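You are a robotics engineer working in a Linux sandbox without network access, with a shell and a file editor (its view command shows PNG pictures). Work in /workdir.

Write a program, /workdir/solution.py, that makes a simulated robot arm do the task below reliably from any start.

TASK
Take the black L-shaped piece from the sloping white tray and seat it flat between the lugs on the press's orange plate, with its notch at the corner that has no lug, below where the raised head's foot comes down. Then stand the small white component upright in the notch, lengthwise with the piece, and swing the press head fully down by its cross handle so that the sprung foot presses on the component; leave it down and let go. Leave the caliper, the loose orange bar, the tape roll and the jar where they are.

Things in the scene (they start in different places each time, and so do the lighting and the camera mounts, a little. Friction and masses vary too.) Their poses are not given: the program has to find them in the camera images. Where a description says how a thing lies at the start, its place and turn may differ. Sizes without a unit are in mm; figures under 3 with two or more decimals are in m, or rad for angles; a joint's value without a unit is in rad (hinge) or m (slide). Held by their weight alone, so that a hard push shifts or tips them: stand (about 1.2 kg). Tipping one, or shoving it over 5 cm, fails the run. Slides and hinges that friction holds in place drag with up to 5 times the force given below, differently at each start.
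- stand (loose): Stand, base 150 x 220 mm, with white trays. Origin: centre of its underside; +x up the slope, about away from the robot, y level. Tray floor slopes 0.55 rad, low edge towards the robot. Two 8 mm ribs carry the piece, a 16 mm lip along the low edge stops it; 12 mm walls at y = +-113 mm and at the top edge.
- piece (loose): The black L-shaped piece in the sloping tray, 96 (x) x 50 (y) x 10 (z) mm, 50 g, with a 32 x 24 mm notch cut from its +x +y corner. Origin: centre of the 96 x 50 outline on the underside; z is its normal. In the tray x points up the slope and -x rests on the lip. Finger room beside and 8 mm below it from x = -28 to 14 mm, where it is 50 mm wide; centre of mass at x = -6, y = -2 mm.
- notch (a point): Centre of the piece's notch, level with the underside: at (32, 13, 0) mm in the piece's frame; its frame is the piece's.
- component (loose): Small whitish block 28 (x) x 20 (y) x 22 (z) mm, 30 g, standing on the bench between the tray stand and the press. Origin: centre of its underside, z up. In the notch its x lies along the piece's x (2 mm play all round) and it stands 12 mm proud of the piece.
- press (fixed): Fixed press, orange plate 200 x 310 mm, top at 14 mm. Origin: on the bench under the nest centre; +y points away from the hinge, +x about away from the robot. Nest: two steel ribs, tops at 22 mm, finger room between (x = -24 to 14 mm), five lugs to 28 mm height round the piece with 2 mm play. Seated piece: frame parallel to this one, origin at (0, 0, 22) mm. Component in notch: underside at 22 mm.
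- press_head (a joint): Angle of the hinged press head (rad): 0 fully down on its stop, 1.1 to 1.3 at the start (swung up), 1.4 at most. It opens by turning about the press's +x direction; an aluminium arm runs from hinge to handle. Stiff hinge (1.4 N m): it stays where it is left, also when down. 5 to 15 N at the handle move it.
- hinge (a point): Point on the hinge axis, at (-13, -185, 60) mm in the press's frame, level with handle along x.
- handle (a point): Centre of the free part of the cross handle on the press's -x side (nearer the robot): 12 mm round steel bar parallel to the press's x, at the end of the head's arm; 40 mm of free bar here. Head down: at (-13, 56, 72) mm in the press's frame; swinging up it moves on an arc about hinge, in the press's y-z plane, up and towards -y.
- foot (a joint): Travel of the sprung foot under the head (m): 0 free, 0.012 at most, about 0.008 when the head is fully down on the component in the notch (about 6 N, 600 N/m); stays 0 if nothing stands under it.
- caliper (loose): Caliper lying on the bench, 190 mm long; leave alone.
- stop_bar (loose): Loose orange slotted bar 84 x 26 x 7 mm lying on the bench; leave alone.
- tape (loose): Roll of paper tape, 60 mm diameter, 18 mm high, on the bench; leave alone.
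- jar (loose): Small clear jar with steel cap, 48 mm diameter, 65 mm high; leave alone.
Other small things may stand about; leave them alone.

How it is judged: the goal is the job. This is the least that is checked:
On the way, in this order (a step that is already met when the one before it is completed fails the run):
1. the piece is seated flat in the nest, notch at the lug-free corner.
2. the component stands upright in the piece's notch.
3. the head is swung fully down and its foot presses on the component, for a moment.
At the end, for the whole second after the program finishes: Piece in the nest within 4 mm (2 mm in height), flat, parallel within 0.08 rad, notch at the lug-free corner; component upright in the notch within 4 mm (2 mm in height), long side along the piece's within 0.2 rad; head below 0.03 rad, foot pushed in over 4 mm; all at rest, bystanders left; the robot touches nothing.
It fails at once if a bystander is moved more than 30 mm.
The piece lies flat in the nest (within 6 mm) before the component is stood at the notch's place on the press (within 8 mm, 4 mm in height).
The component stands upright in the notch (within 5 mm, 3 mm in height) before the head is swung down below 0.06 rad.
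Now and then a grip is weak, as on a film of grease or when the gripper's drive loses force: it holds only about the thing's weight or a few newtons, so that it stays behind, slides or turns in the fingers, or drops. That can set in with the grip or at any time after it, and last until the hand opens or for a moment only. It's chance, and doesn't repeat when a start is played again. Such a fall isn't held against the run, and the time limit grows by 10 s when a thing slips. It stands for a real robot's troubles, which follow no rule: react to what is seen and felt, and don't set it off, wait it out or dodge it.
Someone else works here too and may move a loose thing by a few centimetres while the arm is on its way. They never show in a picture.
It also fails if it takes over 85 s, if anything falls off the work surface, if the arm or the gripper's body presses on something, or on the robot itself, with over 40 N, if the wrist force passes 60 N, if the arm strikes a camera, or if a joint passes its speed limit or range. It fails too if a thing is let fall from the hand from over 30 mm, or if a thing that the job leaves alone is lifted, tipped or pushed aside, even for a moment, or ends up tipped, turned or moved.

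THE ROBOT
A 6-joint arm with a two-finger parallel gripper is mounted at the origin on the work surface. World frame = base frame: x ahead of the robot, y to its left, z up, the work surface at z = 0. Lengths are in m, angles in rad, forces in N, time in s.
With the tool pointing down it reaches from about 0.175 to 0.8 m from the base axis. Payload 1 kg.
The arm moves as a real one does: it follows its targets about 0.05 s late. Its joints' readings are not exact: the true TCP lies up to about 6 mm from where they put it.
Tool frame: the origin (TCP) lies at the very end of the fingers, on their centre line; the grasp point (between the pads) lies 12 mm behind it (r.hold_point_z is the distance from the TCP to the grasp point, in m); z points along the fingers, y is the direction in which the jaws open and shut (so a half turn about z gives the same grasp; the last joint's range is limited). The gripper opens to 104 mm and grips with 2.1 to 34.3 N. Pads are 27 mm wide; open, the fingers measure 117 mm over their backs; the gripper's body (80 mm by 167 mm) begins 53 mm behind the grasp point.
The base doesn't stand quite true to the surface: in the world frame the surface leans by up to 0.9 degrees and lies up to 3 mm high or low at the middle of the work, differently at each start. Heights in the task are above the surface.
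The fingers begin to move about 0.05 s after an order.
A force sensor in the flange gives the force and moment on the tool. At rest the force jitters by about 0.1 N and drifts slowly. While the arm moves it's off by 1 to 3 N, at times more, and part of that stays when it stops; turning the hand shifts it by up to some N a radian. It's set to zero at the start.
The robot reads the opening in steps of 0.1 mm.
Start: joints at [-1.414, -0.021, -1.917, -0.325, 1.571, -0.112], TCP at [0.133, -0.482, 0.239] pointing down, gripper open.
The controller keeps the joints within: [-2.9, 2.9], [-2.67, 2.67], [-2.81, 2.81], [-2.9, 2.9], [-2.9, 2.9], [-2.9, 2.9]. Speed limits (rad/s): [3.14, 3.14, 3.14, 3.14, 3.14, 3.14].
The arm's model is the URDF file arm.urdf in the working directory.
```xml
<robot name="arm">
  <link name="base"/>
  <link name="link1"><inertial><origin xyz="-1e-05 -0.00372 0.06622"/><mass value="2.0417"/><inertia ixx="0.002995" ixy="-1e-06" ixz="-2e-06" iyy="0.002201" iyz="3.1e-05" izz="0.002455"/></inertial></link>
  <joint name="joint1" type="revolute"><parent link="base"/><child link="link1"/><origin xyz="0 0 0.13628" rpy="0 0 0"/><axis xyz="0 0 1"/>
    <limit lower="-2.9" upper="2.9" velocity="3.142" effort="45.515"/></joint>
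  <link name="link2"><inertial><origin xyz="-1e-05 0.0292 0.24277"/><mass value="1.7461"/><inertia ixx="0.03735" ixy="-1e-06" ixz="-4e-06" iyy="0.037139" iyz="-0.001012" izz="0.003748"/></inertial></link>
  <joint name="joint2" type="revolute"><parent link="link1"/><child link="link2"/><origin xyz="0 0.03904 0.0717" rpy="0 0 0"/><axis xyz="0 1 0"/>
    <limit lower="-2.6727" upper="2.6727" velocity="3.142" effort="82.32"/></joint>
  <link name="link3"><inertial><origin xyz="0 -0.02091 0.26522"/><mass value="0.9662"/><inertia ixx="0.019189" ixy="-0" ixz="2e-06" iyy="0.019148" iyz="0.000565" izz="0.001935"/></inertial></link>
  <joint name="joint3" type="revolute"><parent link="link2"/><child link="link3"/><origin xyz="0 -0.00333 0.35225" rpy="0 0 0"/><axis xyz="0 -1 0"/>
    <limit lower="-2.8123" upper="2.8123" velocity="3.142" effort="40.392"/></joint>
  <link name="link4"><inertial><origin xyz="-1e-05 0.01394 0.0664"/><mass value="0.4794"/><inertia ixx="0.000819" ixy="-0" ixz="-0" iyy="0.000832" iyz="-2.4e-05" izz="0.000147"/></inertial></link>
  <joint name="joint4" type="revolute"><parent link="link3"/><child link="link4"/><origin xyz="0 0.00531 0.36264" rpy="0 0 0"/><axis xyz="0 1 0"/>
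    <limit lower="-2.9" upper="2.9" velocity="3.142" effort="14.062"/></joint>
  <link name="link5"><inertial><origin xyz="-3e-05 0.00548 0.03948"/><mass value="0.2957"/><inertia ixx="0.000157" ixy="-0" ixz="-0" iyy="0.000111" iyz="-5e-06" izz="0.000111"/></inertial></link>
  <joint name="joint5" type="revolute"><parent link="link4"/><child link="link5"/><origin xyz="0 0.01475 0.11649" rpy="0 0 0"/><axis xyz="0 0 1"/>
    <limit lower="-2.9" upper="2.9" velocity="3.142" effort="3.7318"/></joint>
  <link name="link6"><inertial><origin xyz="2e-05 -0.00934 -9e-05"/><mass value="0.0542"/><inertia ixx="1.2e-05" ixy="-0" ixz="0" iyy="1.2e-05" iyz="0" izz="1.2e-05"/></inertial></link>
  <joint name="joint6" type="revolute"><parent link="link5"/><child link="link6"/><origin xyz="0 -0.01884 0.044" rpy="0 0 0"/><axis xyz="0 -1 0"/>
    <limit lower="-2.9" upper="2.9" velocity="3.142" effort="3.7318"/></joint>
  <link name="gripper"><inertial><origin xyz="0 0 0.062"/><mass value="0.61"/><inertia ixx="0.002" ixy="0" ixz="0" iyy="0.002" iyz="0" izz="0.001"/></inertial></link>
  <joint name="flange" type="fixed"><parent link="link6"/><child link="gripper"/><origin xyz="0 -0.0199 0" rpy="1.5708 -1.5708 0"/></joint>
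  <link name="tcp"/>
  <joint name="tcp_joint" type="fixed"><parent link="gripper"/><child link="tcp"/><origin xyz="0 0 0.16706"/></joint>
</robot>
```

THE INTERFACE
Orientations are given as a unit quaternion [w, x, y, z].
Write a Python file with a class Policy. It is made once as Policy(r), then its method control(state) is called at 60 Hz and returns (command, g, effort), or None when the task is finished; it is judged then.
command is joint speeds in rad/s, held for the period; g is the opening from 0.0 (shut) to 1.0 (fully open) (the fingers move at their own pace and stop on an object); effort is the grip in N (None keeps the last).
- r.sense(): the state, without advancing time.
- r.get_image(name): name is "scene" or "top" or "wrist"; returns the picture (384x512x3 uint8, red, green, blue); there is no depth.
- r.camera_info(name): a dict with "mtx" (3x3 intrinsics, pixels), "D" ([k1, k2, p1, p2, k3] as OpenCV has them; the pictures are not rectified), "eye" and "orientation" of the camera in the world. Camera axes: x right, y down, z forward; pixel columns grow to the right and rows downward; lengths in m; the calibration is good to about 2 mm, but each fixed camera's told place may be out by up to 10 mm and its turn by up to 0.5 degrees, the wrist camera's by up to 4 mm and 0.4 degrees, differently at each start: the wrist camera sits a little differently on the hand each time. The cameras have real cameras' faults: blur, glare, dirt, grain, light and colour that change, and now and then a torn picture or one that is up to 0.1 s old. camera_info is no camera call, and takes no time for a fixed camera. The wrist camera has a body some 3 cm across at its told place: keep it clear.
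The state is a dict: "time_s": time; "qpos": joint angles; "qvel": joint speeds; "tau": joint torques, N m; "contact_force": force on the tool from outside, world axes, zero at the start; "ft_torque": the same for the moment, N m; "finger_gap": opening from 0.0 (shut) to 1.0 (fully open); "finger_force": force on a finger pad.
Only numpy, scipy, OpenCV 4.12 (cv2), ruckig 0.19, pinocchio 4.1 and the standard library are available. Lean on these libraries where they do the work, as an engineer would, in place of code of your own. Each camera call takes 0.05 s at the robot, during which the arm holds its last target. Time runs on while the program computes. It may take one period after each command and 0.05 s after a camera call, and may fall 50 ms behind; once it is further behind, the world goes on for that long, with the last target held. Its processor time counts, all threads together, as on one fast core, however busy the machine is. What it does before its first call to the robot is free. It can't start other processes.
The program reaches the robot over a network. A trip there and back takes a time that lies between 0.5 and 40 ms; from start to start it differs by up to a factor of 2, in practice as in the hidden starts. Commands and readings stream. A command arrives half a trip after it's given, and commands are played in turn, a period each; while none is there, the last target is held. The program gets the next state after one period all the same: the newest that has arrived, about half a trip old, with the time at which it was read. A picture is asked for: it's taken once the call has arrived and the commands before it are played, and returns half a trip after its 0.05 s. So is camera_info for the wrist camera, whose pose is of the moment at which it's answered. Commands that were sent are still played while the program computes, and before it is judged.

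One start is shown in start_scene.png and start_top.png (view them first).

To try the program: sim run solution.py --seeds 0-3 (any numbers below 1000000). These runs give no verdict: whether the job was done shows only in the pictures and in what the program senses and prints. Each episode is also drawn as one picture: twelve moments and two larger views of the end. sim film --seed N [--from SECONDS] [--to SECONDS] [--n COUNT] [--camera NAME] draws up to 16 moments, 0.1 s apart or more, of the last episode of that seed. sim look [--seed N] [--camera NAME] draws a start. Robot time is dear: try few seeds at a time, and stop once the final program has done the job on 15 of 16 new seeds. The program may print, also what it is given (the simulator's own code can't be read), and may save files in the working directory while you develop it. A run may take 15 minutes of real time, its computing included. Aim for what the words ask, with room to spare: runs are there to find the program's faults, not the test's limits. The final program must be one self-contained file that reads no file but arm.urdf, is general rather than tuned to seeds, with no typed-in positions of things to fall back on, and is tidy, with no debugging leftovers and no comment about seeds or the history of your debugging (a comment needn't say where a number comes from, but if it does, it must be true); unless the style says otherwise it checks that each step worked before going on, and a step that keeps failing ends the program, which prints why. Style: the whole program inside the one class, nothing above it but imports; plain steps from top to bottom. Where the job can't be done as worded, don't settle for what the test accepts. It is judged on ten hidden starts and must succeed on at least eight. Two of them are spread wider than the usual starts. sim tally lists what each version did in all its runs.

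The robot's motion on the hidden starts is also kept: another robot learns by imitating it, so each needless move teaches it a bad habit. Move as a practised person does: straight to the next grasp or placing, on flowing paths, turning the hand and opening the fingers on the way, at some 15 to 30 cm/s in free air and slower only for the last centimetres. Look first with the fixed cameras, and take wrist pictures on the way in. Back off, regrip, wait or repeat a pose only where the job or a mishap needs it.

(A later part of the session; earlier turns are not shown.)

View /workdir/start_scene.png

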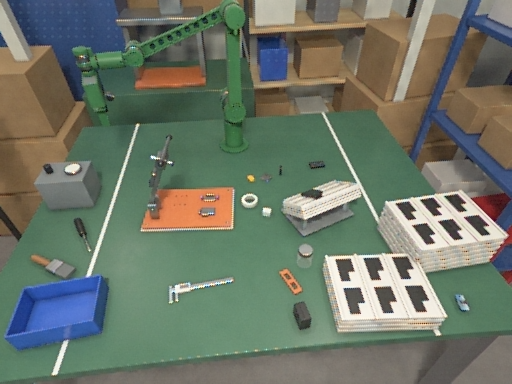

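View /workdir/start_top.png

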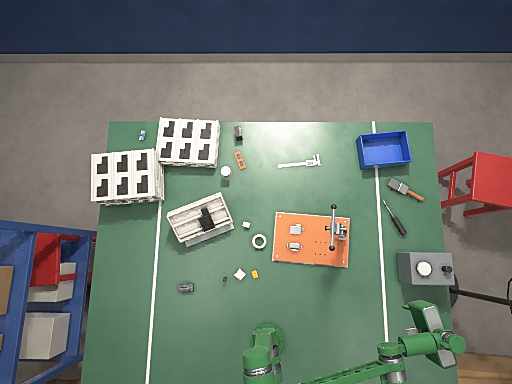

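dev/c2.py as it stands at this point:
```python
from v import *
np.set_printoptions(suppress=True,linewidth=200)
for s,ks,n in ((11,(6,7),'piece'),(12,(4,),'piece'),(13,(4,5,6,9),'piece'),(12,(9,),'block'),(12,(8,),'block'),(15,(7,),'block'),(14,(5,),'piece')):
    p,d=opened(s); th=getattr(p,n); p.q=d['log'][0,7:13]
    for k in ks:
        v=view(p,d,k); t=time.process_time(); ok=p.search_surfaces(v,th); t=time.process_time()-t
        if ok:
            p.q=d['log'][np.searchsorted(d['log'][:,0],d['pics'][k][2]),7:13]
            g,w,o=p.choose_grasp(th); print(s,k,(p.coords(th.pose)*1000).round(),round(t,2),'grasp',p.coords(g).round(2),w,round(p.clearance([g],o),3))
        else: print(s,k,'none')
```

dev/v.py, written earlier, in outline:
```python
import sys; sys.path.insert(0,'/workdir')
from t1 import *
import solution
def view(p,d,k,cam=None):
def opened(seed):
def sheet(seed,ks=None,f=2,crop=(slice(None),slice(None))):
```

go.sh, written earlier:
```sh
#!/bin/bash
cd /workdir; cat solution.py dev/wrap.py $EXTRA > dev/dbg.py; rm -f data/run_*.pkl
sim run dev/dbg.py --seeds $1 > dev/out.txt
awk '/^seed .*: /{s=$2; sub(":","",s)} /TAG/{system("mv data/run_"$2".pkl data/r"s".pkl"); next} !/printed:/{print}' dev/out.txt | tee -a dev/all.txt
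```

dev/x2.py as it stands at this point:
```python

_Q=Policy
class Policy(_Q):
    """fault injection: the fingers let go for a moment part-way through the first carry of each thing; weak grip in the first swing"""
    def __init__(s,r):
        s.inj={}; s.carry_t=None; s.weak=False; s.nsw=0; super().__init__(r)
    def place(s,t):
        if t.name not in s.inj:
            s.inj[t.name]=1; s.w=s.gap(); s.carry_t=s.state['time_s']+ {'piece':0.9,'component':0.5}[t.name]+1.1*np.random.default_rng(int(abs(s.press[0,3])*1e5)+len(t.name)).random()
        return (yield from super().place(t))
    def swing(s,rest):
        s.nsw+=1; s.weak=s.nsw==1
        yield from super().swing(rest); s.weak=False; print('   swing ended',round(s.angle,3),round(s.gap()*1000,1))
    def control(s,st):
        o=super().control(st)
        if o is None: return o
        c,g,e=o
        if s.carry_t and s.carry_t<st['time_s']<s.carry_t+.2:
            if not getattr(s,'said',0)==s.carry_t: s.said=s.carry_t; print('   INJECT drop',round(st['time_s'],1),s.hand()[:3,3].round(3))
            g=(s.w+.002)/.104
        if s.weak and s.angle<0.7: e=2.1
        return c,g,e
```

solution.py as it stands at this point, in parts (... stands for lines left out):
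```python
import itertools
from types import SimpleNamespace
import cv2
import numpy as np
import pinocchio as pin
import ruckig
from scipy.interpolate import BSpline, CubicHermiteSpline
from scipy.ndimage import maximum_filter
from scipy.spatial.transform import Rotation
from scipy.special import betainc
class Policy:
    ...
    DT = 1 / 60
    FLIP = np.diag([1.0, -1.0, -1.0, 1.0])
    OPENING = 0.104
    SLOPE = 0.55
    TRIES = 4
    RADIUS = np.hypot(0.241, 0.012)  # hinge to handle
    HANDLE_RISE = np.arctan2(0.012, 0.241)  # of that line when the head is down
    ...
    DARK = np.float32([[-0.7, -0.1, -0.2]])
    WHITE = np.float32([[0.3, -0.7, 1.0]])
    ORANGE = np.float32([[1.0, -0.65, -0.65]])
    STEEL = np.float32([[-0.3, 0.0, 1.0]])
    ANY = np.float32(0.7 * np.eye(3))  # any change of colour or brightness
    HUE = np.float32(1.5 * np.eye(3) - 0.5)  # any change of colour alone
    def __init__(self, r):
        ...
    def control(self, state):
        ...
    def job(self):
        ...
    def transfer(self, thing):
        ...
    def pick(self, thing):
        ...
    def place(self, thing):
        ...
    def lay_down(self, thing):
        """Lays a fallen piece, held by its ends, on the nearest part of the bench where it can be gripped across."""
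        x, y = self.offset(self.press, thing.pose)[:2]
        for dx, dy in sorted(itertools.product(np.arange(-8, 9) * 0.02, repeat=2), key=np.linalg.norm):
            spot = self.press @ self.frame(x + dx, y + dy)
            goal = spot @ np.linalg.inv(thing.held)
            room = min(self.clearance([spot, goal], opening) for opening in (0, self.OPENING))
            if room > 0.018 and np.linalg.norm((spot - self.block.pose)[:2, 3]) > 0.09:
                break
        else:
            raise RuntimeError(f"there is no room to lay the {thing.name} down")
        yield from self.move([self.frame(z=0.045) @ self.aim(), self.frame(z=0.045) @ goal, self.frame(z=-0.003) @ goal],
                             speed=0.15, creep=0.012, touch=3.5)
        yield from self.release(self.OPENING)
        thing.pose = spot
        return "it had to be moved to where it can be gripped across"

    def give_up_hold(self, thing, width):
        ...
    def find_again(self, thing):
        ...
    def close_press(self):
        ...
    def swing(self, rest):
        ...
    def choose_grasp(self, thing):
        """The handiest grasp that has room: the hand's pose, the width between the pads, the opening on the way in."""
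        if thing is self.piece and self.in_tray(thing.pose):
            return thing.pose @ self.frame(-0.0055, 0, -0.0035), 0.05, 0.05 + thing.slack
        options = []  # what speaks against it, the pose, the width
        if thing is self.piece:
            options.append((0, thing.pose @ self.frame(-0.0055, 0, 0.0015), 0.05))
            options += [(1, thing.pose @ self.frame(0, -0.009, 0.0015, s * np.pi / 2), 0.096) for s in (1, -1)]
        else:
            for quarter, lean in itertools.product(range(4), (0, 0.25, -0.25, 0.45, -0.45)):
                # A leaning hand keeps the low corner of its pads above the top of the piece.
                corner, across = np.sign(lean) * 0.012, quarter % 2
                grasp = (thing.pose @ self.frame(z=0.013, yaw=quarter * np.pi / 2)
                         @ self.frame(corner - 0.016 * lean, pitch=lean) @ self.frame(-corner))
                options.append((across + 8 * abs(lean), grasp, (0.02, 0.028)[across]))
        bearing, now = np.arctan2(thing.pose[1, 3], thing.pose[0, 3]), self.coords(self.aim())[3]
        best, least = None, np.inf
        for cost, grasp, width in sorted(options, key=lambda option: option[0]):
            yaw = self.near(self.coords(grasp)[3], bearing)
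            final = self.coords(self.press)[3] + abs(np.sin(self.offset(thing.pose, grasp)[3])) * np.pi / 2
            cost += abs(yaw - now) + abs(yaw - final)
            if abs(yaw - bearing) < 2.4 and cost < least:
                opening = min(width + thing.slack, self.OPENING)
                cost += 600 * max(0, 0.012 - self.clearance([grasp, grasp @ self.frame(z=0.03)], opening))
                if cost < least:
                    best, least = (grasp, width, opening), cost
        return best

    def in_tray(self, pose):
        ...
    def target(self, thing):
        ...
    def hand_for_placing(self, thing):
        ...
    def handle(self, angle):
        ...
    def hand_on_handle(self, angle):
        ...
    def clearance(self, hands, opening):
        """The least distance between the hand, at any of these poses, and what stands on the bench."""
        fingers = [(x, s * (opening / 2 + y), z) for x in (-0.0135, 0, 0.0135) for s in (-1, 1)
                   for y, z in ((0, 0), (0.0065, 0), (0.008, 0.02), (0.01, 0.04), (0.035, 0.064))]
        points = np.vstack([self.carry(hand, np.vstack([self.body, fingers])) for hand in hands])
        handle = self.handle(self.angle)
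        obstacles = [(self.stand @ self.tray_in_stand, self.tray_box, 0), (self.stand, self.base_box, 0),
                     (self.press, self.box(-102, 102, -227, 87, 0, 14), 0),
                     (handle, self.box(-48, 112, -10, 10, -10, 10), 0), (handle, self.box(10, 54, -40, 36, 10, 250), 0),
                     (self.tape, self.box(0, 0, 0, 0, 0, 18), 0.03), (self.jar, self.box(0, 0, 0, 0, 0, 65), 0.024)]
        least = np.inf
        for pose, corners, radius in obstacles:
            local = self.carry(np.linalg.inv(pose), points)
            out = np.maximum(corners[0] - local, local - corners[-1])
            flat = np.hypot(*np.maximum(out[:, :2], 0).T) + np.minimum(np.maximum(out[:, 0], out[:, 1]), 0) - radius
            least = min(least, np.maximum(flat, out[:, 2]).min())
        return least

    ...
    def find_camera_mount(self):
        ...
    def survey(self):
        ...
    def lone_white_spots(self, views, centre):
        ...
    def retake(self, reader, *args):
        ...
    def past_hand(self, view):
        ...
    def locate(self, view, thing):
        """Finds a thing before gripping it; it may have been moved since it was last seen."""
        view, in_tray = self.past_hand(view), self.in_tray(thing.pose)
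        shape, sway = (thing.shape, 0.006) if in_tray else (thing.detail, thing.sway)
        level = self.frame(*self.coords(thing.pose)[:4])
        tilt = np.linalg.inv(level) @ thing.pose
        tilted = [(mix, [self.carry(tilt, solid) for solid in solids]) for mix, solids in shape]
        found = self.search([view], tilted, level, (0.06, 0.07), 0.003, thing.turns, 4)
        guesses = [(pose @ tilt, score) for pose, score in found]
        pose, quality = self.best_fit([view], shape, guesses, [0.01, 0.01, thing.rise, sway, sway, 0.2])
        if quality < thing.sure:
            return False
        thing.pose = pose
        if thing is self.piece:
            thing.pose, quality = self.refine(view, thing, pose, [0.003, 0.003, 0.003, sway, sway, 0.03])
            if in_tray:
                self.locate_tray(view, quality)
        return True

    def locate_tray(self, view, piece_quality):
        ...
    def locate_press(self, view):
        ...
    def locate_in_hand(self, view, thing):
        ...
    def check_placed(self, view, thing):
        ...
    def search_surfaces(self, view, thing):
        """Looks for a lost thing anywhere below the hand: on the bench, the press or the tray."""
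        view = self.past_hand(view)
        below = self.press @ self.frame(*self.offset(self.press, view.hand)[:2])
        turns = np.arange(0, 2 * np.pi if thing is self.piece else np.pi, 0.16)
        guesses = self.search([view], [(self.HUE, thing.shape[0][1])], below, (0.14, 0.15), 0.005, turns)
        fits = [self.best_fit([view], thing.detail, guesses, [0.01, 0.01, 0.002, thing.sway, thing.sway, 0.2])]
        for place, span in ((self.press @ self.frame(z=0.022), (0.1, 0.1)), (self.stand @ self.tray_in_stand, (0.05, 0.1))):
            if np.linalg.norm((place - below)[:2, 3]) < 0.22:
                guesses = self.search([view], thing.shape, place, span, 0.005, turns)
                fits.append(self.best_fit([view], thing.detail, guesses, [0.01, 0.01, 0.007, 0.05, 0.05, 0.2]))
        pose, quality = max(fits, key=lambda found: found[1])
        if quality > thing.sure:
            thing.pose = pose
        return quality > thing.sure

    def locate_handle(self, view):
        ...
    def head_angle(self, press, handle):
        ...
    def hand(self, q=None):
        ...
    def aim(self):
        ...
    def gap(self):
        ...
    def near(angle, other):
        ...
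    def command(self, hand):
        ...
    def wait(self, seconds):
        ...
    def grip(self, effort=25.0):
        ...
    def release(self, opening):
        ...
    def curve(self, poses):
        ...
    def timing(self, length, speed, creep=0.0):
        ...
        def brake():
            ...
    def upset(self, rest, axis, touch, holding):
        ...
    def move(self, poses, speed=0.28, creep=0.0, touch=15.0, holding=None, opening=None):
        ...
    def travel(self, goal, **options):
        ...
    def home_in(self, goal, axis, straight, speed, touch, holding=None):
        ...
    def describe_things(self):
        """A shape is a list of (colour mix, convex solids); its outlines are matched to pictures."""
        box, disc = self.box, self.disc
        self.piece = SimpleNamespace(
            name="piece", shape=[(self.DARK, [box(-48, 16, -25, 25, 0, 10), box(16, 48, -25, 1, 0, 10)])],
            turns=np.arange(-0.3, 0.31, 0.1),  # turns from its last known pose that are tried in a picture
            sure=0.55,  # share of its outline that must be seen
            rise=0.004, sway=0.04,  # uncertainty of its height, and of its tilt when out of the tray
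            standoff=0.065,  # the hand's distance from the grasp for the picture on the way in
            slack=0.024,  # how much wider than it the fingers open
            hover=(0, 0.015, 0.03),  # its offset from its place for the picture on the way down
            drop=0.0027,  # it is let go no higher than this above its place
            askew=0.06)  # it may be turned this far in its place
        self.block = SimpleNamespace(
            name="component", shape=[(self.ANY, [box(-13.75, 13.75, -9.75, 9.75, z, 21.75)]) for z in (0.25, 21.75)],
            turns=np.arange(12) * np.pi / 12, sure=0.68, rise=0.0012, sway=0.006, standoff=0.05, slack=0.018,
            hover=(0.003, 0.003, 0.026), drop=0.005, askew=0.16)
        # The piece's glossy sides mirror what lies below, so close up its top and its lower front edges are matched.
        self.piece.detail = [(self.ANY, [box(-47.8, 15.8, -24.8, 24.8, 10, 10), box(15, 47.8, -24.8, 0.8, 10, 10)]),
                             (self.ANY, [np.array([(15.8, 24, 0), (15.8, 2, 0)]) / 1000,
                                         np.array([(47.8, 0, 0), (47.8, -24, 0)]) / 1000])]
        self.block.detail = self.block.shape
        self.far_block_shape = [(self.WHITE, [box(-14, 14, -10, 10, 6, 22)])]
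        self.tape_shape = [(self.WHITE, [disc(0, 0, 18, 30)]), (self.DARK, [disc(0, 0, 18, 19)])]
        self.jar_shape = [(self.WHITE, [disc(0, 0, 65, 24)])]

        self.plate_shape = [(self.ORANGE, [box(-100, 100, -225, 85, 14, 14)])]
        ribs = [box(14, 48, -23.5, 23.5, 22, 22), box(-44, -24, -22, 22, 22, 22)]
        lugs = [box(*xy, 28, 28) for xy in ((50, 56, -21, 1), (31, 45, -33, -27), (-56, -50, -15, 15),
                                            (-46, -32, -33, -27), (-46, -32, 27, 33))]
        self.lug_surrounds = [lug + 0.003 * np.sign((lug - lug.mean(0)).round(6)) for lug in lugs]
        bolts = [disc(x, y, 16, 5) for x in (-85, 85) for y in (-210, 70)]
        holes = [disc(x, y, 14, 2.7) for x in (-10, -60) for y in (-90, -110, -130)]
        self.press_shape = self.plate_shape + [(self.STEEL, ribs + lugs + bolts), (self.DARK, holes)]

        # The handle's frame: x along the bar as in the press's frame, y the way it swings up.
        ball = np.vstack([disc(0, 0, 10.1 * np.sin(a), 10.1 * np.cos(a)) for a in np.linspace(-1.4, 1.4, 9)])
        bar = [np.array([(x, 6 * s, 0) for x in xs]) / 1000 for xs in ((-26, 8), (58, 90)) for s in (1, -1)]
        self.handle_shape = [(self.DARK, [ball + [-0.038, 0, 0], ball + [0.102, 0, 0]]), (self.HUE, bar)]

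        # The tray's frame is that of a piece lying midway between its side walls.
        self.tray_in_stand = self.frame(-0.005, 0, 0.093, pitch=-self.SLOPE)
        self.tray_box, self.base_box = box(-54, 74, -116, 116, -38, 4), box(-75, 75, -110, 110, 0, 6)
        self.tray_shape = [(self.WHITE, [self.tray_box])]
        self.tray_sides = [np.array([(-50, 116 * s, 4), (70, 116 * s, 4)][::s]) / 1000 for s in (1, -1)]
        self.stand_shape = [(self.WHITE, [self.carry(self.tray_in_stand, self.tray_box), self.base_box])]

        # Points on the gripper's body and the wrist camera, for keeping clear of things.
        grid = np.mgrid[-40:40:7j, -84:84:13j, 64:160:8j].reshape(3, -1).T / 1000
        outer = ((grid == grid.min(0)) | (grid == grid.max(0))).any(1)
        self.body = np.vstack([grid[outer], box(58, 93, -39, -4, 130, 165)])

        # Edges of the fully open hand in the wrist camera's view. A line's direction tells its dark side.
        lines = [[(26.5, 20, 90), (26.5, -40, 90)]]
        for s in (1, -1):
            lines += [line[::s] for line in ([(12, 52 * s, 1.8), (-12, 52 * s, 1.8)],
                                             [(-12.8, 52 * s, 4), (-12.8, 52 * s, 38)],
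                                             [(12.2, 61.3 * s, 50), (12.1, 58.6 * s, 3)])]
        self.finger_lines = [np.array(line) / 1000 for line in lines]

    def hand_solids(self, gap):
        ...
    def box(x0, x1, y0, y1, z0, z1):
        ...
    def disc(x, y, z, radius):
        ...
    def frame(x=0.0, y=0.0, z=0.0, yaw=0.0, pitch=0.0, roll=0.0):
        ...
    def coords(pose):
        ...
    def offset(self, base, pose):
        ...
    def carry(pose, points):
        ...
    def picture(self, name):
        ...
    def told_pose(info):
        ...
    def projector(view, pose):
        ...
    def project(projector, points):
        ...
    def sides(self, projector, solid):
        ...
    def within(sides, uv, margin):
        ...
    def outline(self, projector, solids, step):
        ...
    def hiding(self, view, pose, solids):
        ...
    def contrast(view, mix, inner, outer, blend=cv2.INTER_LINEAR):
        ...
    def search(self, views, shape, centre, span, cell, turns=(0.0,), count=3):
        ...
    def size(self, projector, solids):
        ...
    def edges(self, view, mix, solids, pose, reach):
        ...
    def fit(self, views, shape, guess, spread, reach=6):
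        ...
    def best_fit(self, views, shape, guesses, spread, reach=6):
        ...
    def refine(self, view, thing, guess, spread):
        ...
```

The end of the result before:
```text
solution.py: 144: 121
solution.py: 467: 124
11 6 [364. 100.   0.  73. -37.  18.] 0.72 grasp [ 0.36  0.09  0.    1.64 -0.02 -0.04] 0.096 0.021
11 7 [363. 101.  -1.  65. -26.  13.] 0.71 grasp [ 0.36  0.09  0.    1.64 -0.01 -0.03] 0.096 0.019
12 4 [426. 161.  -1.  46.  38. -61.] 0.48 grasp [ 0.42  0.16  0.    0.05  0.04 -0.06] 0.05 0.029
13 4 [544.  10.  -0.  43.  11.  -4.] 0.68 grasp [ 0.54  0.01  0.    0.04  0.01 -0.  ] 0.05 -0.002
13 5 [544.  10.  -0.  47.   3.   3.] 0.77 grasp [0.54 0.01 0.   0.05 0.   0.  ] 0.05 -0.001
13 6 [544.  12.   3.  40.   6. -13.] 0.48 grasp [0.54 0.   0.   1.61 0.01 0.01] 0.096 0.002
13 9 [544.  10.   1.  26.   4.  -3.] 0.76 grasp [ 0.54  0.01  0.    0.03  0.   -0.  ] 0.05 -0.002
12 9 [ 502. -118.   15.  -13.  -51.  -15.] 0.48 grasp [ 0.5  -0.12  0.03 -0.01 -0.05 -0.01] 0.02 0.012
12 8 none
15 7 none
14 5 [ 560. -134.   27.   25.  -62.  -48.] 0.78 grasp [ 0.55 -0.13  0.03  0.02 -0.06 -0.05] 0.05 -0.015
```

```bash
cd /workdir && python3 - <<'E'
s=open('solution.py').read()
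def rep(a,b):
    global s
    assert s.count(a)==1,(s.count(a),a); s=s.replace(a,b)
def between(a,b,new):
    global s
    i=s.index(a); j=s.index(b,i); s=s[:i]+new+s[j:]
rep("shape, sway = (thing.shape, 0.006) if in_tray else (thing.detail, thing.sway)","shape = thing.shape if in_tray else thing.detail")
rep("thing.rise, sway, sway, 0.2]","thing.rise, 0.006, 0.006, 0.2]")
rep("0.003, sway, sway, 0.03]","0.003, 0.006, 0.006, 0.03]")
rep("rise=0.004, sway=0.04,  # uncertainty of its height, and of its tilt when out of the tray","rise=0.004,  # uncertainty of its height")
rep("sway=0.006, ","")
rep("self.frame(0, -0.009, 0.0015","self.frame(0, -0.004, 0.0015")
rep("self.box(-102, 102, -227, 87, 0, 14)","self.box(-102, 102, -227, 87, -50, 14)")
between("        below = self.press @","        pose, quality = max(fits",'''        below = self.press @ self.frame(*self.offset(self.press, view.hand)[:2])
        turns = np.arange(0, 2 * np.pi if thing is self.piece else np.pi, 0.16)
        surfaces = [(below, (0.14, 0.15), [(self.HUE, thing.shape[0][1])], [0.002, 0.006, 0.006]),
                    (self.press @ self.frame(z=0.019), (0.1, 0.1), thing.shape, [0.006, 0.05, 0.05]),
                    (self.stand @ self.tray_in_stand, (0.05, 0.1), thing.shape, [0.004, 0.03, 0.03])]
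        fits = []
        for centre, span, shape, spread in surfaces:
            if np.linalg.norm((centre - below)[:2, 3]) < 0.22:
                guesses = self.search([view], shape, centre, span, 0.005, turns, 8)
                fits.append(self.best_fit([view], thing.detail, guesses, [0.01, 0.01, *spread, 0.2]))
''')
rep("""        yield from self.move([self.frame(z=0.045) @ self.aim(), self.frame(z=0.045) @ goal, self.frame(z=-0.003) @ goal],
                             speed=0.15, creep=0.012, touch=3.5)
""","""        path = [self.frame(z=0.045) @ self.aim(), self.frame(z=0.045) @ goal, self.frame(z=-0.003) @ goal]
        yield from self.move(path, speed=0.15, creep=0.012, touch=3.5)
""")
open('solution.py','w').write(s)
E
awk 'length>120{print FILENAME": "FNR": "length}' solution.py; python3 dev/c2.py
```

```text
11 6 [364. 100.  -0.  76.  -2.   1.] 0.76 grasp [ 0.36  0.1   0.    1.65 -0.   -0.  ] 0.096 0.016
11 7 [362. 101.  -3.  69.  -3.   1.] 0.53 grasp [ 0.36  0.1  -0.    1.64 -0.   -0.  ] 0.096 0.015
12 4 [427. 161.  -2.  38. -19. -15.] 0.34 grasp [ 0.42  0.16 -0.    0.04 -0.02 -0.01] 0.05 0.027
13 4 [544.  10.   0.  42.   1.  -0.] 0.54 grasp [0.54 0.01 0.   1.61 0.   0.  ] 0.096 0.005
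13 5 [544.  10.   0.  47.   0.   0.] 0.55 grasp [ 0.54  0.01  0.    1.62 -0.    0.  ] 0.096 0.005
13 6 [544.  12.   3.  42.   1.  -0.] 0.59 grasp [0.54 0.01 0.   1.61 0.   0.  ] 0.096 0.007
13 9 [544.  10.   1.  25.   0.  -0.] 0.9 grasp [0.54 0.01 0.   1.6  0.   0.  ] 0.096 0.007
12 9 [ 502. -118.   15.  -12.  -51.  -15.] 0.6 grasp [ 0.5  -0.12  0.03 -0.01 -0.05 -0.01] 0.02 0.012
12 8 [ 626.   35.    2. 2025.   19.  -16.] 0.37 grasp [ 0.63  0.04  0.01 -1.12 -0.02  0.02] 0.02 0.062
15 7 none
14 5 [ 560. -134.   27.   25.  -60.  -51.] 1.04 grasp [ 0.55 -0.13  0.03  0.02 -0.06 -0.05] 0.05 -0.015
```

```bash
cd /workdir && cat > dev/c3.py <<'E'
from v import *
np.set_printoptions(suppress=True,linewidth=200)
p,d=opened(12); v=p.past_hand(view(p,d,9)); th=p.block; turns=np.arange(0,np.pi,.16)
for sh in (th.shape,[(p.HUE,th.shape[0][1])],[(p.WHITE,th.shape[0][1])]):
  print()
  for g,sc in p.search([v],sh,p.press@p.frame(z=.019),(.1,.1),.005,turns,8):
    T,q=p.fit([v],th.detail,g,[.01,.01,.006,.05,.05,.2]); print(round(sc,2),(p.offset(p.press,T)*1000).round(),round(q,2))
E
python3 dev/c3.py
```

```text

0.8 [ 49.  56.  14. 334.  74.  10.] 0.86
0.72 [  49.   56.   18. 1570.  -41.  -30.] 0.26
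0.71 [ 38.  15.  13.   3. -30.  -1.] 0.91
0.7 [  38.   15.   14. 3140.   35.   -1.] 0.89
0.69 [   49.    56.    14. -2809.   -71.    -8.] 0.89
0.6 [ 48.  78.  13. 244.   4. 100.] 0.31
0.58 [ 89.  76.  17. 434.   9.  58.] 0.25
0.57 [  78.   77.   17. 2852.  -38.  -77.] 0.31

0.77 [ 49.  56.  14. 337.  72.   7.] 0.88
0.74 [  48.   57.   22. 1884.  -53.  -21.] 0.42
0.66 [   49.    56.    14. -2809.   -71.    -8.] 0.89
0.61 [ 74.  71.  18. 262.  22.  40.] 0.38
0.59 [  91.   69.   15. 1570.   -0.   -5.] 0.47
0.59 [86. 70. 18.  3. -1. 16.] 0.51
0.58 [  76.   71.   17. 3014.  -18.   10.] 0.39
0.57 [ 46.  74.  15. 288.   7. -16.] 0.33

0.7 [ 49.  56.  14. 334.  74.  10.] 0.86
0.65 [  48.   57.   22. 1884.  -53.  -21.] 0.42
0.53 [ 36.  14.  26.   6. 148.  -2.] 0.83
0.52 [  35.   14.   26. 3139. -152.   -9.] 0.85
0.45 [   49.    56.    14. -2809.   -71.    -8.] 0.89
0.34 [  94.   67.   24. 1572.    2.  -13.] 0.54
0.3 [91. 71. 12.  9. -1. -2.] 0.45
0.28 [-71.  -7.  14.  14.  50.  -1.] 0.41
```

```bash
cd /workdir && python3 - <<'E'
s=open('solution.py').read()
def between(a,b,new):
    global s
    i=s.index(a); j=s.index(b,i); s=s[:i]+new+s[j:]
between("        surfaces = [(below","        fits = []",'''        grey = [(self.HUE, thing.shape[0][1])]  # against the coloured bench and plate
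        surfaces = [(below, (0.14, 0.15), grey, [0.002, 0.006, 0.006]),
                    (self.press @ self.frame(z=0.019), (0.1, 0.1), grey, [0.006, 0.05, 0.05]),
                    (self.target(thing), (0.01, 0.01), thing.shape, [0.001, 0.006, 0.006]),
                    (self.stand @ self.tray_in_stand, (0.05, 0.1), thing.shape, [0.004, 0.03, 0.03])]
''')
s=s.replace("span, 0.005, turns, 8)","span, 0.005, turns, 5)")
open('solution.py','w').write(s)
E
python3 dev/c2.py
cat > dev/x3.py <<'E'

_Q=Policy
class Policy(_Q):
    """fault injection: the piece is let go for a moment at the hover over the nest, the component half-way; weak grip in the first swing"""
    def __init__(s,r):
        s.inj={}; s.carry_t=None; s.weak=False; s.nsw=0; super().__init__(r)
    def place(s,t):
        if t.name not in s.inj:
            s.inj[t.name]=1; s.w=s.gap()
            if t is s.piece: s.carry_t=s.state['time_s']+PT(s)
            else: s.carry_t=s.state['time_s']+0.6
        return (yield from super().place(t))
    def swing(s,rest):
        s.nsw+=1; s.weak=s.nsw==1
        yield from super().swing(rest); s.weak=False; print('   swing ended',round(s.angle,3),round(s.gap()*1000,1))
    def control(s,st):
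        o=super().control(st)
        if o is None: return o
        c,g,e=o
        if s.carry_t and s.carry_t<st['time_s']<s.carry_t+.2:
            if not getattr(s,'said',0)==s.carry_t: s.said=s.carry_t; print('   INJECT drop',round(st['time_s'],1),s.hand()[:3,3].round(3))
            g=(s.w+.002)/.104
        if s.weak and s.angle<0.7: e=2.1
        return c,g,e
def PT(s):
    x=s.press[0,3]
    return 1.0 if x<.44 else 2.2 if x<.5 else 1.6
E
EXTRA=dev/x3.py dev/go.sh 11-13
```

```text
11 6 [364. 100.  -0.  76.  -2.   1.] 0.87 grasp [ 0.36  0.1   0.    1.65 -0.   -0.  ] 0.096 0.016
11 7 [362. 101.  -3.  69.  -3.   1.] 0.86 grasp [ 0.36  0.1  -0.    1.64 -0.   -0.  ] 0.096 0.015
12 4 [427. 161.  -2.  38. -19. -15.] 0.54 grasp [ 0.42  0.16 -0.    0.04 -0.02 -0.01] 0.05 0.027
13 4 [544.  10.   0.  42.   1.  -0.] 1.11 grasp [0.54 0.01 0.   1.61 0.   0.  ] 0.096 0.005
13 5 [544.  10.   0.  47.   0.   0.] 1.07 grasp [ 0.54  0.01  0.    1.62 -0.    0.  ] 0.096 0.005
13 6 [544.  12.   3.  42.   1.  -0.] 0.47 grasp [0.54 0.01 0.   1.61 0.   0.  ] 0.096 0.007
13 9 [544.  10.   1.  25.   0.  -0.] 1.0 grasp [0.54 0.01 0.   1.6  0.   0.  ] 0.096 0.007
12 9 [  513.   -77.    15. -2826.   -56.    11.] 0.53 grasp [ 0.51 -0.08  0.03  0.32  0.06 -0.01] 0.02 0.011
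12 8 [ 626.   35.    2. 2025.   19.  -16.] 0.35 grasp [ 0.63  0.04  0.01 -1.12 -0.02  0.02] 0.02 0.062
15 7 none
14 5 none
seed 11: ran (20.26 s, 0.23 s of it while the program computed)
  peaks (forces smoothed over 0.04 s; joint_speed as a share of its limit): {'wrist_N': 1.76, 'joint_speed': 0.69}
    [4.3] #5 locate True piece:0.92 tray_shape:0.89 moved [  2.  10. -10.   0.  -6.  -0.] cpu 0.25
          home_in there at6 [0.2 0.2 3.3] end [-0.2  0.3 -0.1  3.3]
       INJECT drop 6.7 [0.343 0.173 0.128]
    piece: it slipped in the fingers
    [8.6] #6 search_surfaces True piece:0.70 cpu 0.82
    [10.3] #7 locate True piece:0.62 moved [19. 17. 10.  2.  1. -2.] cpu 0.19
          home_in there at6 [0.  0.2 2.5] end [ 0.1  0.4 -0.2  1.1]
    piece: the fingers shut to 0 mm instead of 96
    [13.5] #8 locate False piece:0.49 moved [ 0.  0.  0.  0. -0. -0.] cpu 0.14
    [13.7] #9 locate True piece:0.64 moved [ -3.  32.   5.  -6.  -1. -11.] cpu 0.21
          home_in there at6 [-0.5 -0.2 -2.8] end [-0.1  0.4  0.2 -2.5]
    piece: the fingers shut to 0 mm instead of 96
    [16.9] #10 locate True piece:0.66 moved [11.  6.  2. -1. -2. -2.] cpu 0.19
          home_in there at6 [-0.3 -0.2 -6.2] end [-0.1  0.4  0.2 -5.7]
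    piece: the fingers shut to 0 mm instead of 96
    Stopped: the piece is not in place after 4 tries
seed 12: ran (36.15 s, 0.78 s of it while the program computed)
  peaks (forces smoothed over 0.04 s; joint_speed as a share of its limit): {'wrist_N': 11.17, 'joint_speed': 0.44}
    [4.6] #3 locate True piece:0.99 tray_shape:0.93 moved [-12.   3.   2.   4.  -4.   7.] cpu 0.31
          home_in there at6 [0.2 0.  3. ] end [-0.3  0.2 -0.2  1.7]
       INJECT drop 8.2 [ 0.455 -0.065  0.058]
    piece: it slipped in the fingers
    [10.6] #4 search_surfaces True piece:0.75 cpu 1.15
    [12.0] #5 locate True piece:0.64 moved [ 0.  1.  0. 10.  6. -1.] cpu 0.19
          home_in there at6 [0.3 0.1 1.8] end [-0.3  0.  -0.5  1.7]
    piece: the fingers shut to 29 mm instead of 50
    [14.8] #6 locate True piece:0.64 moved [  2.  15. -10.  19.  -6.   5.] cpu 0.20
          home_in there at6 [-0.3  0.2  1.4] end [-0.7  0.1 -0.1  1.6]
    [17.3] #7 locate_in_hand True piece:0.70 press_shape:0.93 held [ 4.6 -0.5 -0.   1.3 -4.1  4.2] cpu 0.15
          home_in touch at6 [-0.1 -0.  -0.2] end [ 0.4 -0.7  3.4 -1.8]
    piece: it touched down too high
    [19.1] #8 locate_in_hand True piece:0.76 press_shape:0.82 held [  5.   -0.3  -0.6  -6.1 -23.2   3.3] cpu 0.15
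          home_in touch at6 [ 0.6 -0.4  0.8] end [ 0.3 -0.8  2.2 -2.4]
    [20.4] #9 check_placed True press_shape:0.87 piece:0.65 off [ 1.1 -0.2  0.2  1.2  1.3 -2. ] cpu 0.16
    [22.5] #10 locate True block:0.99 moved [  2.   2.  -0. -69.  -3.  -4.] cpu 0.23
          home_in there at6 [-0.   0.   0.6] end [-0.2 -0.3 -0.3  0.7]
       INJECT drop 24.4 [0.613 0.023 0.063]
    component: it slipped in the fingers
    [26.4] #11 search_surfaces True block:0.79 cpu 0.58
    [28.0] #12 locate True block:0.74 moved [  -5.    3.   -0. 1561.  -11.  -19.] cpu 0.24
          home_in there at6 [ 0.1 -0.1 -0.9] end [-0.3  0.1 -0.4  0.2]
    component: the fingers shut to 0 mm instead of 20
    [30.7] #13 locate False block:0.51 moved [ 0.  0.  0.  0. -0.  0.] cpu 0.24
    [30.9] #14 locate False block:0.52 moved [ 0.  0.  0.  0. -0.  0.] cpu 0.22
    component: it is not where it was last seen
    [32.1] #15 search_surfaces True block:0.72 cpu 0.53
    [33.4] #16 locate False block:0.61 moved [0. 0. 0. 0. 0. 0.] cpu 0.23
    [33.6] #17 locate False block:0.58 moved [0. 0. 0. 0. 0. 0.] cpu 0.21
    component: it is not where it was last seen
    [34.7] #18 search_surfaces True block:0.76 cpu 0.57
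    Stopped: the component is not in place after 4 tries
seed 13: ran (24.51 s, 0.31 s of it while the program computed)
  peaks (forces smoothed over 0.04 s; joint_speed as a share of its limit): {'wrist_N': 17.42, 'joint_speed': 0.43}; upsets: ['component was moved 32 mm at 7.3 s']
    [4.6] #3 locate True piece:0.97 tray_shape:0.84 moved [-7.  1.  5.  6.  2. 14.] cpu 0.24
          home_in there at6 [ 0.2 -0.2 -2.9] end [-0.1 -0.2 -0.3 -4.4]
       INJECT drop 7.6 [0.505 0.086 0.128]
    piece: it slipped in the fingers
    [9.5] #4 search_surfaces True piece:0.91 cpu 1.11
    [11.8] #5 locate True piece:0.70 moved [ -0.   2.   1. -18.  -2.   0.] cpu 0.18
          home_in there at6 [-0.1 -0.4 -1. ] end [-0.   0.2 -0.5 -1. ]
    piece: it had to be moved to where it can be gripped across
    [16.1] #6 locate True piece:0.66 moved [  1. -43.   2.  23.   4. -11.] cpu 0.21
          home_in there at6 [ 0.6 -0.   1.1] end [-0.6  0.4 -0.4  0.9]
    piece: it had to be moved to where it can be gripped across
    [20.4] #7 locate True piece:0.74 moved [ 3. -1.  1. -3.  4.  0.] cpu 0.19
          home_in there at6 [ 0.  -0.  -0.9] end [-0.   0.4 -0.2 -0.9]
    piece: it had to be moved to where it can be gripped across
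    Stopped: the piece is not in place after 4 tries
seed 11 drawn, picture: /workdir/pics/film_55_11.png
seed 12 drawn, picture: /workdir/pics/film_55_12.png
seed 13 drawn, picture: /workdir/pics/film_55_13.png
3 run
```

```bash
cd /workdir && python3 - <<'E'
import sys; sys.path.insert(0,'dev')
from v import *
save('a',grid(sheet(11,[6,7,8,10],1)+sheet(12,[4,5,6,7],1)+sheet(12,[11,12,13,15],1)+sheet(13,[4,5,6,7],1),4))
np.set_printoptions(suppress=True,linewidth=200)
for s in (11,12,13):
    p,d=opened(s); L=d['log']
    for k in range(4,len(d['pics'])):
        f=[x for x in d['fits'] if x['k']==k and x.get('name') in('piece','block')]
        if f:
            b=max(f,key=lambda x:x['q']); print(s,k,b['reader'],b['name'],round(b['q'],2),(p.coords(b['pose'])*1000).round(0),'hand',(p.coords(b['hand'])*1000).round(0))
E
```

View /workdir/dev/a.png

```text
11 5 locate piece 0.92 [ 346.  319.   84.  111. -554.    2.] hand [ 306.  303.  146.  107. -558.    7.]
11 6 search_surfaces piece 0.7 [ 369.  205.   92. 1687.   -8. -548.] hand [342.  88. 140. 109.  -1.   0.]
11 7 locate piece 0.62 [ 347.  221.   91. 1689.   -6. -550.] hand [ 338.  202.  152.  114. -551.   10.]
11 8 locate piece 0.49 [ 317.  215.   83. 1685.   -9. -557.] hand [ 315.  218.  150.  118. -550.    6.]
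11 9 locate piece 0.64 [ 318.  215.   79. 1684.  -10. -561.] hand [ 316.  217.  150.  114. -550.    6.]
11 10 locate piece 0.66 [ 311.  224.   77. 1684.  -11. -562.] hand [ 296.  219.  149.  102. -588.   29.]
12 4 search_surfaces piece 0.75 [471. -79.  25.  54.  32. -44.] hand [450. -83. 140. -16.  -0.   1.]
12 5 locate piece 0.64 [471. -78.  25.  64.  35. -44.] hand [468. -77.  92.  54.  31. -46.]
12 6 locate piece 0.64 [472. -63.  15.  84.  33. -39.] hand [468. -75.  91.  65.  39. -44.]
12 7 locate_in_hand piece 0.7 [ 468. -115.   54.  -14.   -4.    2.] hand [ 463. -114.   54.  -15.   -0.   -2.]
12 8 locate_in_hand piece 0.76 [ 464. -132.   37.  -24.  -35.  -19.] hand [ 459. -131.   38.  -18.  -11.  -23.]
12 9 check_placed piece 0.65 [ 464. -132.   24.  -13.  -13.   -3.] hand [ 458. -131.   25.  -13.   -1.  -23.]
12 10 locate block 0.99 [ 626.   35.    3. 2026.    6.  -14.] hand [  628.    34.    67. -1046.   -12.    10.]
12 11 search_surfaces block 0.79 [ 506. -109.   25. 1571.    3.  -14.] hand [556. -24. 140. -13.  -0.   1.]
12 12 locate block 0.74 [ 504. -114.   24. 3132.    3.  -16.] hand [ 506. -108.   89.    1.  -16.   -3.]
12 13 locate block 0.51 [ 504. -116.   24. 3110.    3.  -16.] hand [ 504. -115.   87.   -9.   -3.   15.]
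12 14 locate block 0.52 [  508.  -139.    24. -1589.     3.   -19.] hand [ 503. -115.   87.   -9.   -3.   15.]
12 15 search_surfaces block 0.72 [  501.  -112.    25. -3137.    13.     4.] hand [485. -83. 140. -13.  -1.   1.]
12 16 locate block 0.61 [ 503. -115.   24.  -21.   12.    8.] hand [ 501. -112.   88.    6.  -15.   -3.]
12 17 locate block 0.58 [ 503. -115.   24.  -14.   11.    7.] hand [ 500. -112.   88.    6.  -14.   -3.]
12 18 search_surfaces block 0.76 [ 501. -112.   24. 3116.   13.    3.] hand [482. -81. 140. -13.   1.  -0.]
13 4 search_surfaces piece 0.91 [532.  23.   2.   8.   0.   1.] hand [523.   6. 140. -30.  -0.  -0.]
13 5 locate piece 0.7 [532.  24.   3. -10.  -2.   1.] hand [ 533.   17.   69. 1580.    0.   -1.]
13 6 locate piece 0.66 [533.  21.   1.  -7.   2.  -5.] hand [ 532.   61.   66. 1543.    0.    2.]
13 7 locate piece 0.74 [538.  60.   1. -31.   4.   0.] hand [ 534.   57.   66. 1542.    0.    1.]
```

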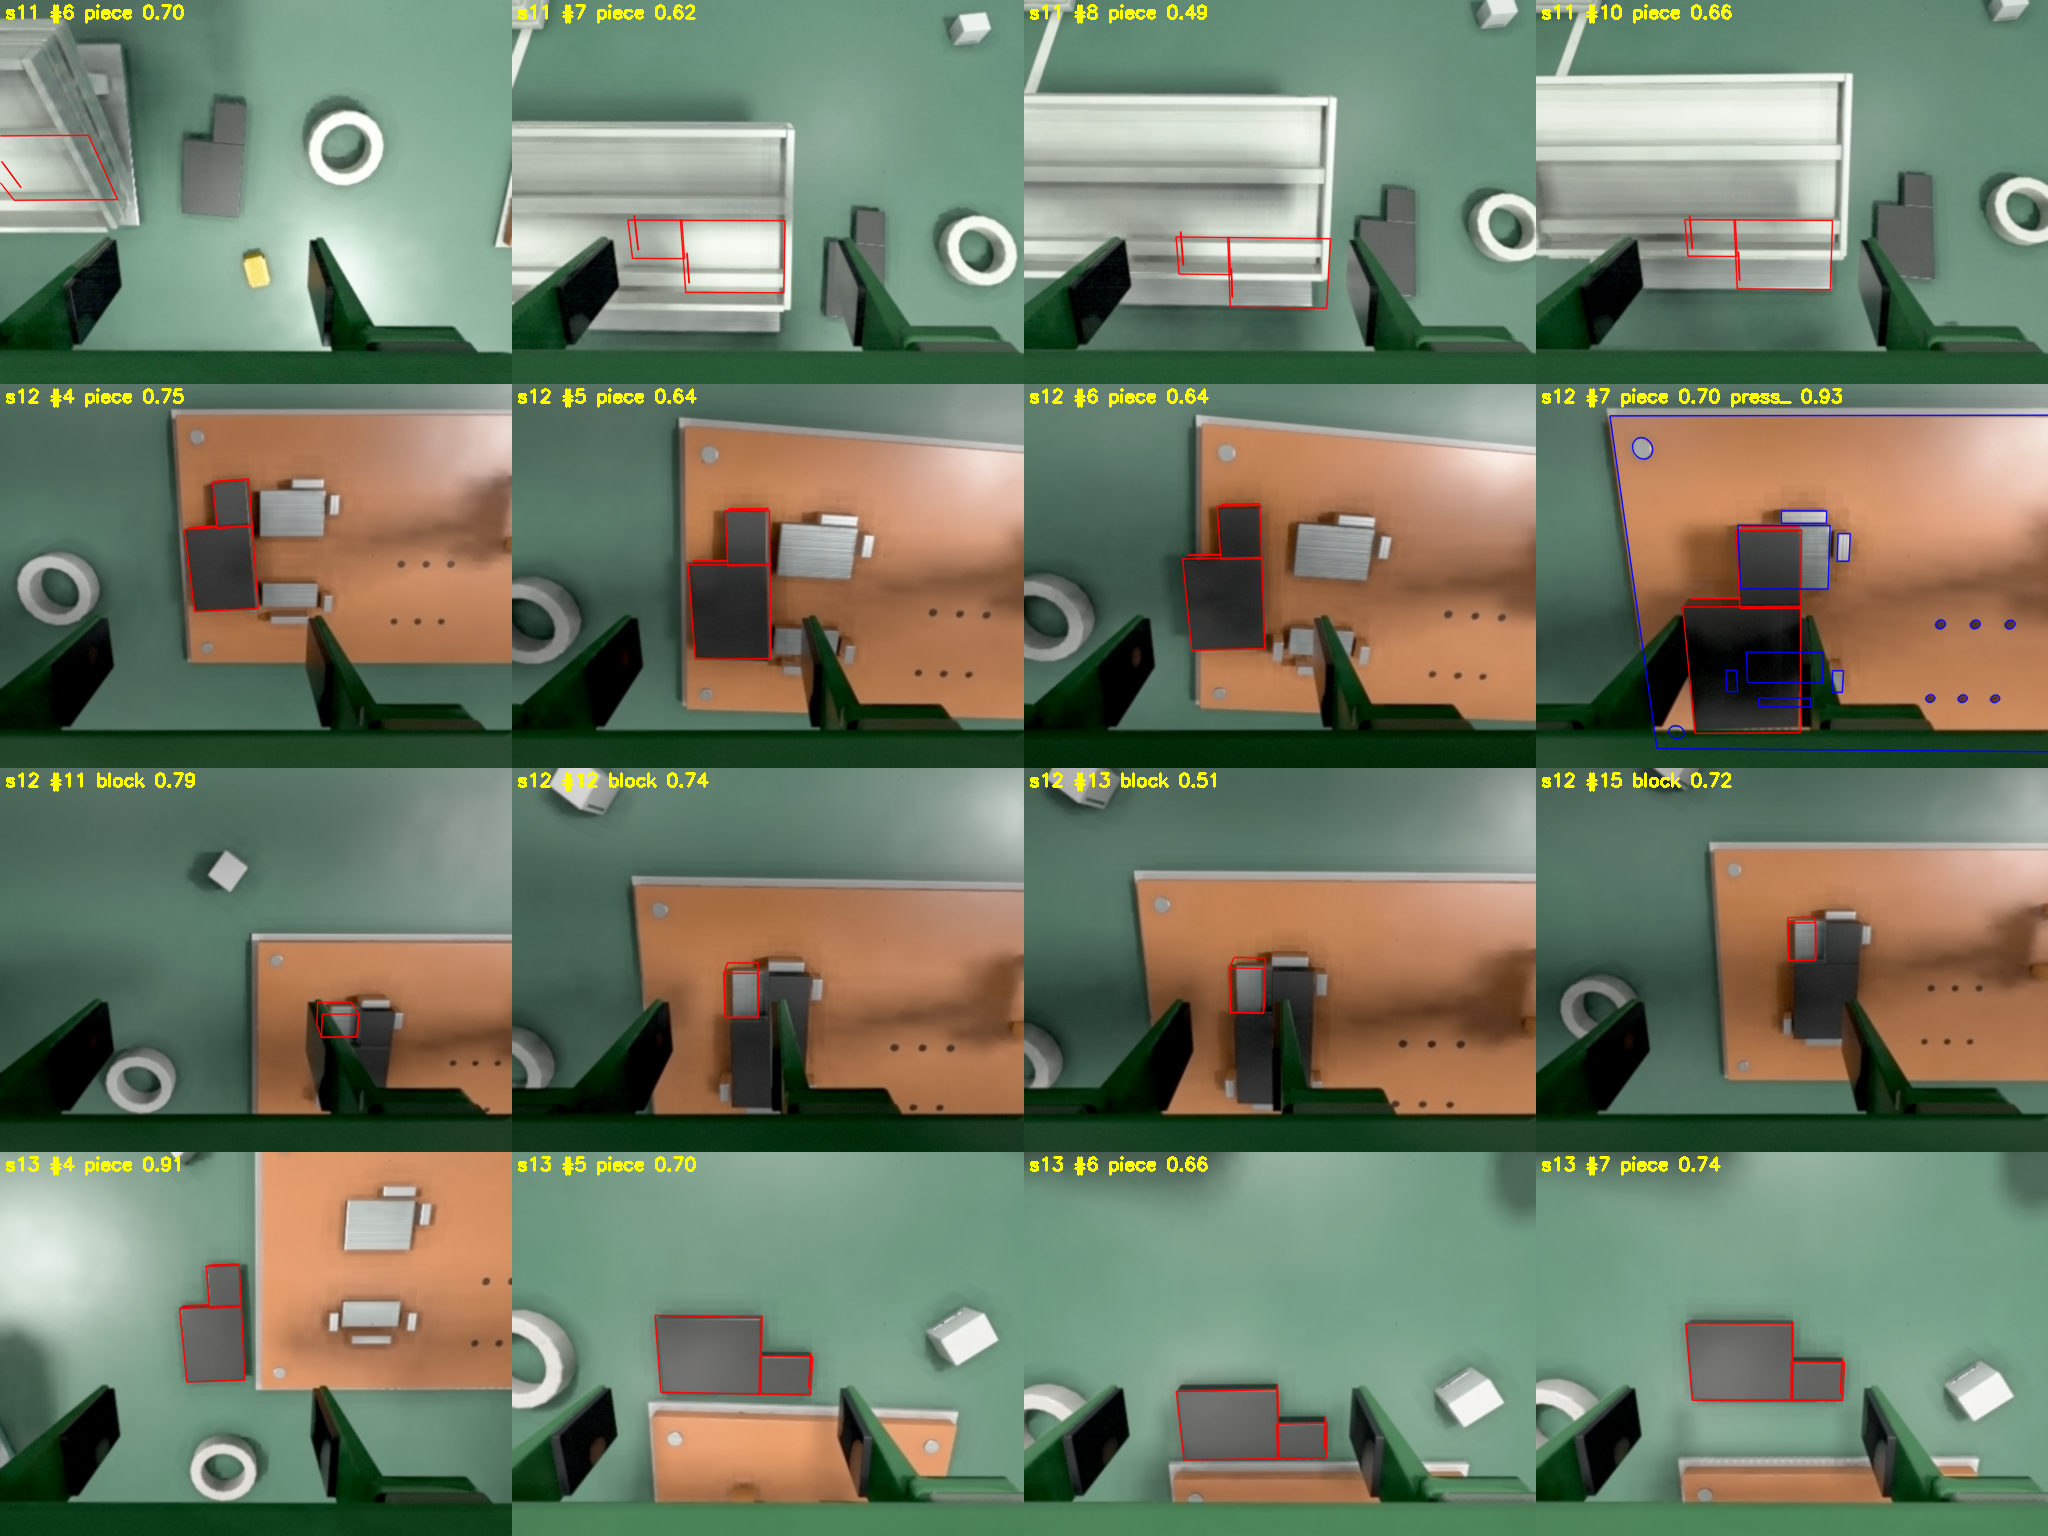

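```bash
cd /workdir && python3 - <<'E'
import sys; sys.path.insert(0,'dev')
from v import *
np.set_printoptions(suppress=True,linewidth=200,precision=1)
p,d=opened(13); L=d['log']; L=L[(L[:,0]>12.6)&(L[:,0]<15)][::4]
print(np.c_[L[:,0],L[:,16]*104,L[:,17],L[:,13:16],[p.hand(q)[:3,3]*1000 for q in L[:,7:13]]])
E
```

```text
[[ 12.6 104.    0.    5.2  -1.5   0.5 532.1  20.3  12.2]
 [ 12.7 104.    0.    5.1  -1.7   0.8 532.1  20.3   8.8]
 [ 12.8 104.    0.    4.8  -0.7   0.1 531.8  20.3   5.6]
 [ 12.8 104.    0.    5.   -1.4   0.5 531.5  20.3   3.8]
 [ 12.9 104.    0.    5.3  -1.6   1.1 531.6  20.3   3.8]
 [ 12.9 102.8   0.    5.   -1.5   1.1 531.6  20.3   3.8]
 [ 13.   95.9  25.    4.9  -1.5   0.7 531.6  20.3   3.8]
 [ 13.1  95.9  25.    4.9  -1.5   0.7 531.6  20.3   3.8]
 [ 13.2  95.9  25.    5.1  -1.6   0.7 531.6  20.3   3.8]
 [ 13.2  96.    7.9   4.9  -1.8   1.1 531.6  20.3   3.8]
 [ 13.3  96.2   2.7   5.2  -1.7   0.4 531.1  20.4   4.3]
 [ 13.3  96.2   2.5   5.   -1.4  -0.4 530.9  20.4   7.3]
 [ 13.4  71.5   0.    4.5  -1.8  -1.6 530.8  20.5  12.8]
 [ 13.5  33.2   0.    4.7  -1.6  -0.8 530.6  20.8  20.6]
 [ 13.6   8.4   0.    5.   -2.3  -0.6 530.9  21.4  29.8]
 [ 13.6   2.1   0.    5.1  -2.5  -2.  531.4  23.9  39.2]
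 [ 13.7   0.6   0.    5.4  -2.1   1.7 532.4  31.   46.3]
 [ 13.8   0.4   0.    6.1  -1.3   1.5 533.2  41.3  47.4]
 [ 13.8   0.4   0.    4.9  -1.    1.4 533.3  52.2  42.2]
 [ 13.9   0.4   0.    5.1  -1.5   1.3 533.2  56.5  33.6]
 [ 13.9   0.4   0.    5.1  -1.5   0.1 533.4  58.7  25.7]
 [ 14.    0.4   0.    5.5  -1.4   0.7 533.3  59.5  19.2]
 [ 14.1   0.4   0.    4.7  -1.5   0.7 533.2  59.7  14.8]
 [ 14.2   0.4   0.    5.2  -1.4   0.1 533.2  59.7  12.2]
 [ 14.2   0.4   0.    5.1  -1.5   0.1 533.3  59.7  10.3]
 [ 14.3   0.4   0.6   5.3  -1.5   2.3 533.7  59.7   9.1]
 [ 14.3   0.4   0.    5.5  -1.4   0.1 533.   59.7   6.8]
 [ 14.4   0.4   0.    5.4  -1.4   0.3 533.   59.7   5. ]
 [ 14.5   0.4   0.    5.2  -1.4   0.2 533.   59.7   3.2]
 [ 14.6   0.4   0.    5.9  -1.1  -0.1 532.9  59.8   1.5]
 [ 14.6   0.4   5.2   0.3  -2.    9.5 533.   59.8  -0.1]
 [ 14.7   0.4   8.7  -7.6  -1.9  17.5 533.2  59.8  -0.1]
 [ 14.8   1.5   0.3   6.5  -1.4   2.  533.5  59.8   0.1]
 [ 14.8  14.1   0.7   6.7  -1.8   2.3 533.5  59.7   0.1]
 [ 14.9  31.6   0.7   6.5  -1.6   2.1 533.6  59.6   0.2]
 [ 14.9  50.4   0.7   6.1  -1.2   2.3 533.7  59.4   0.2]]
```

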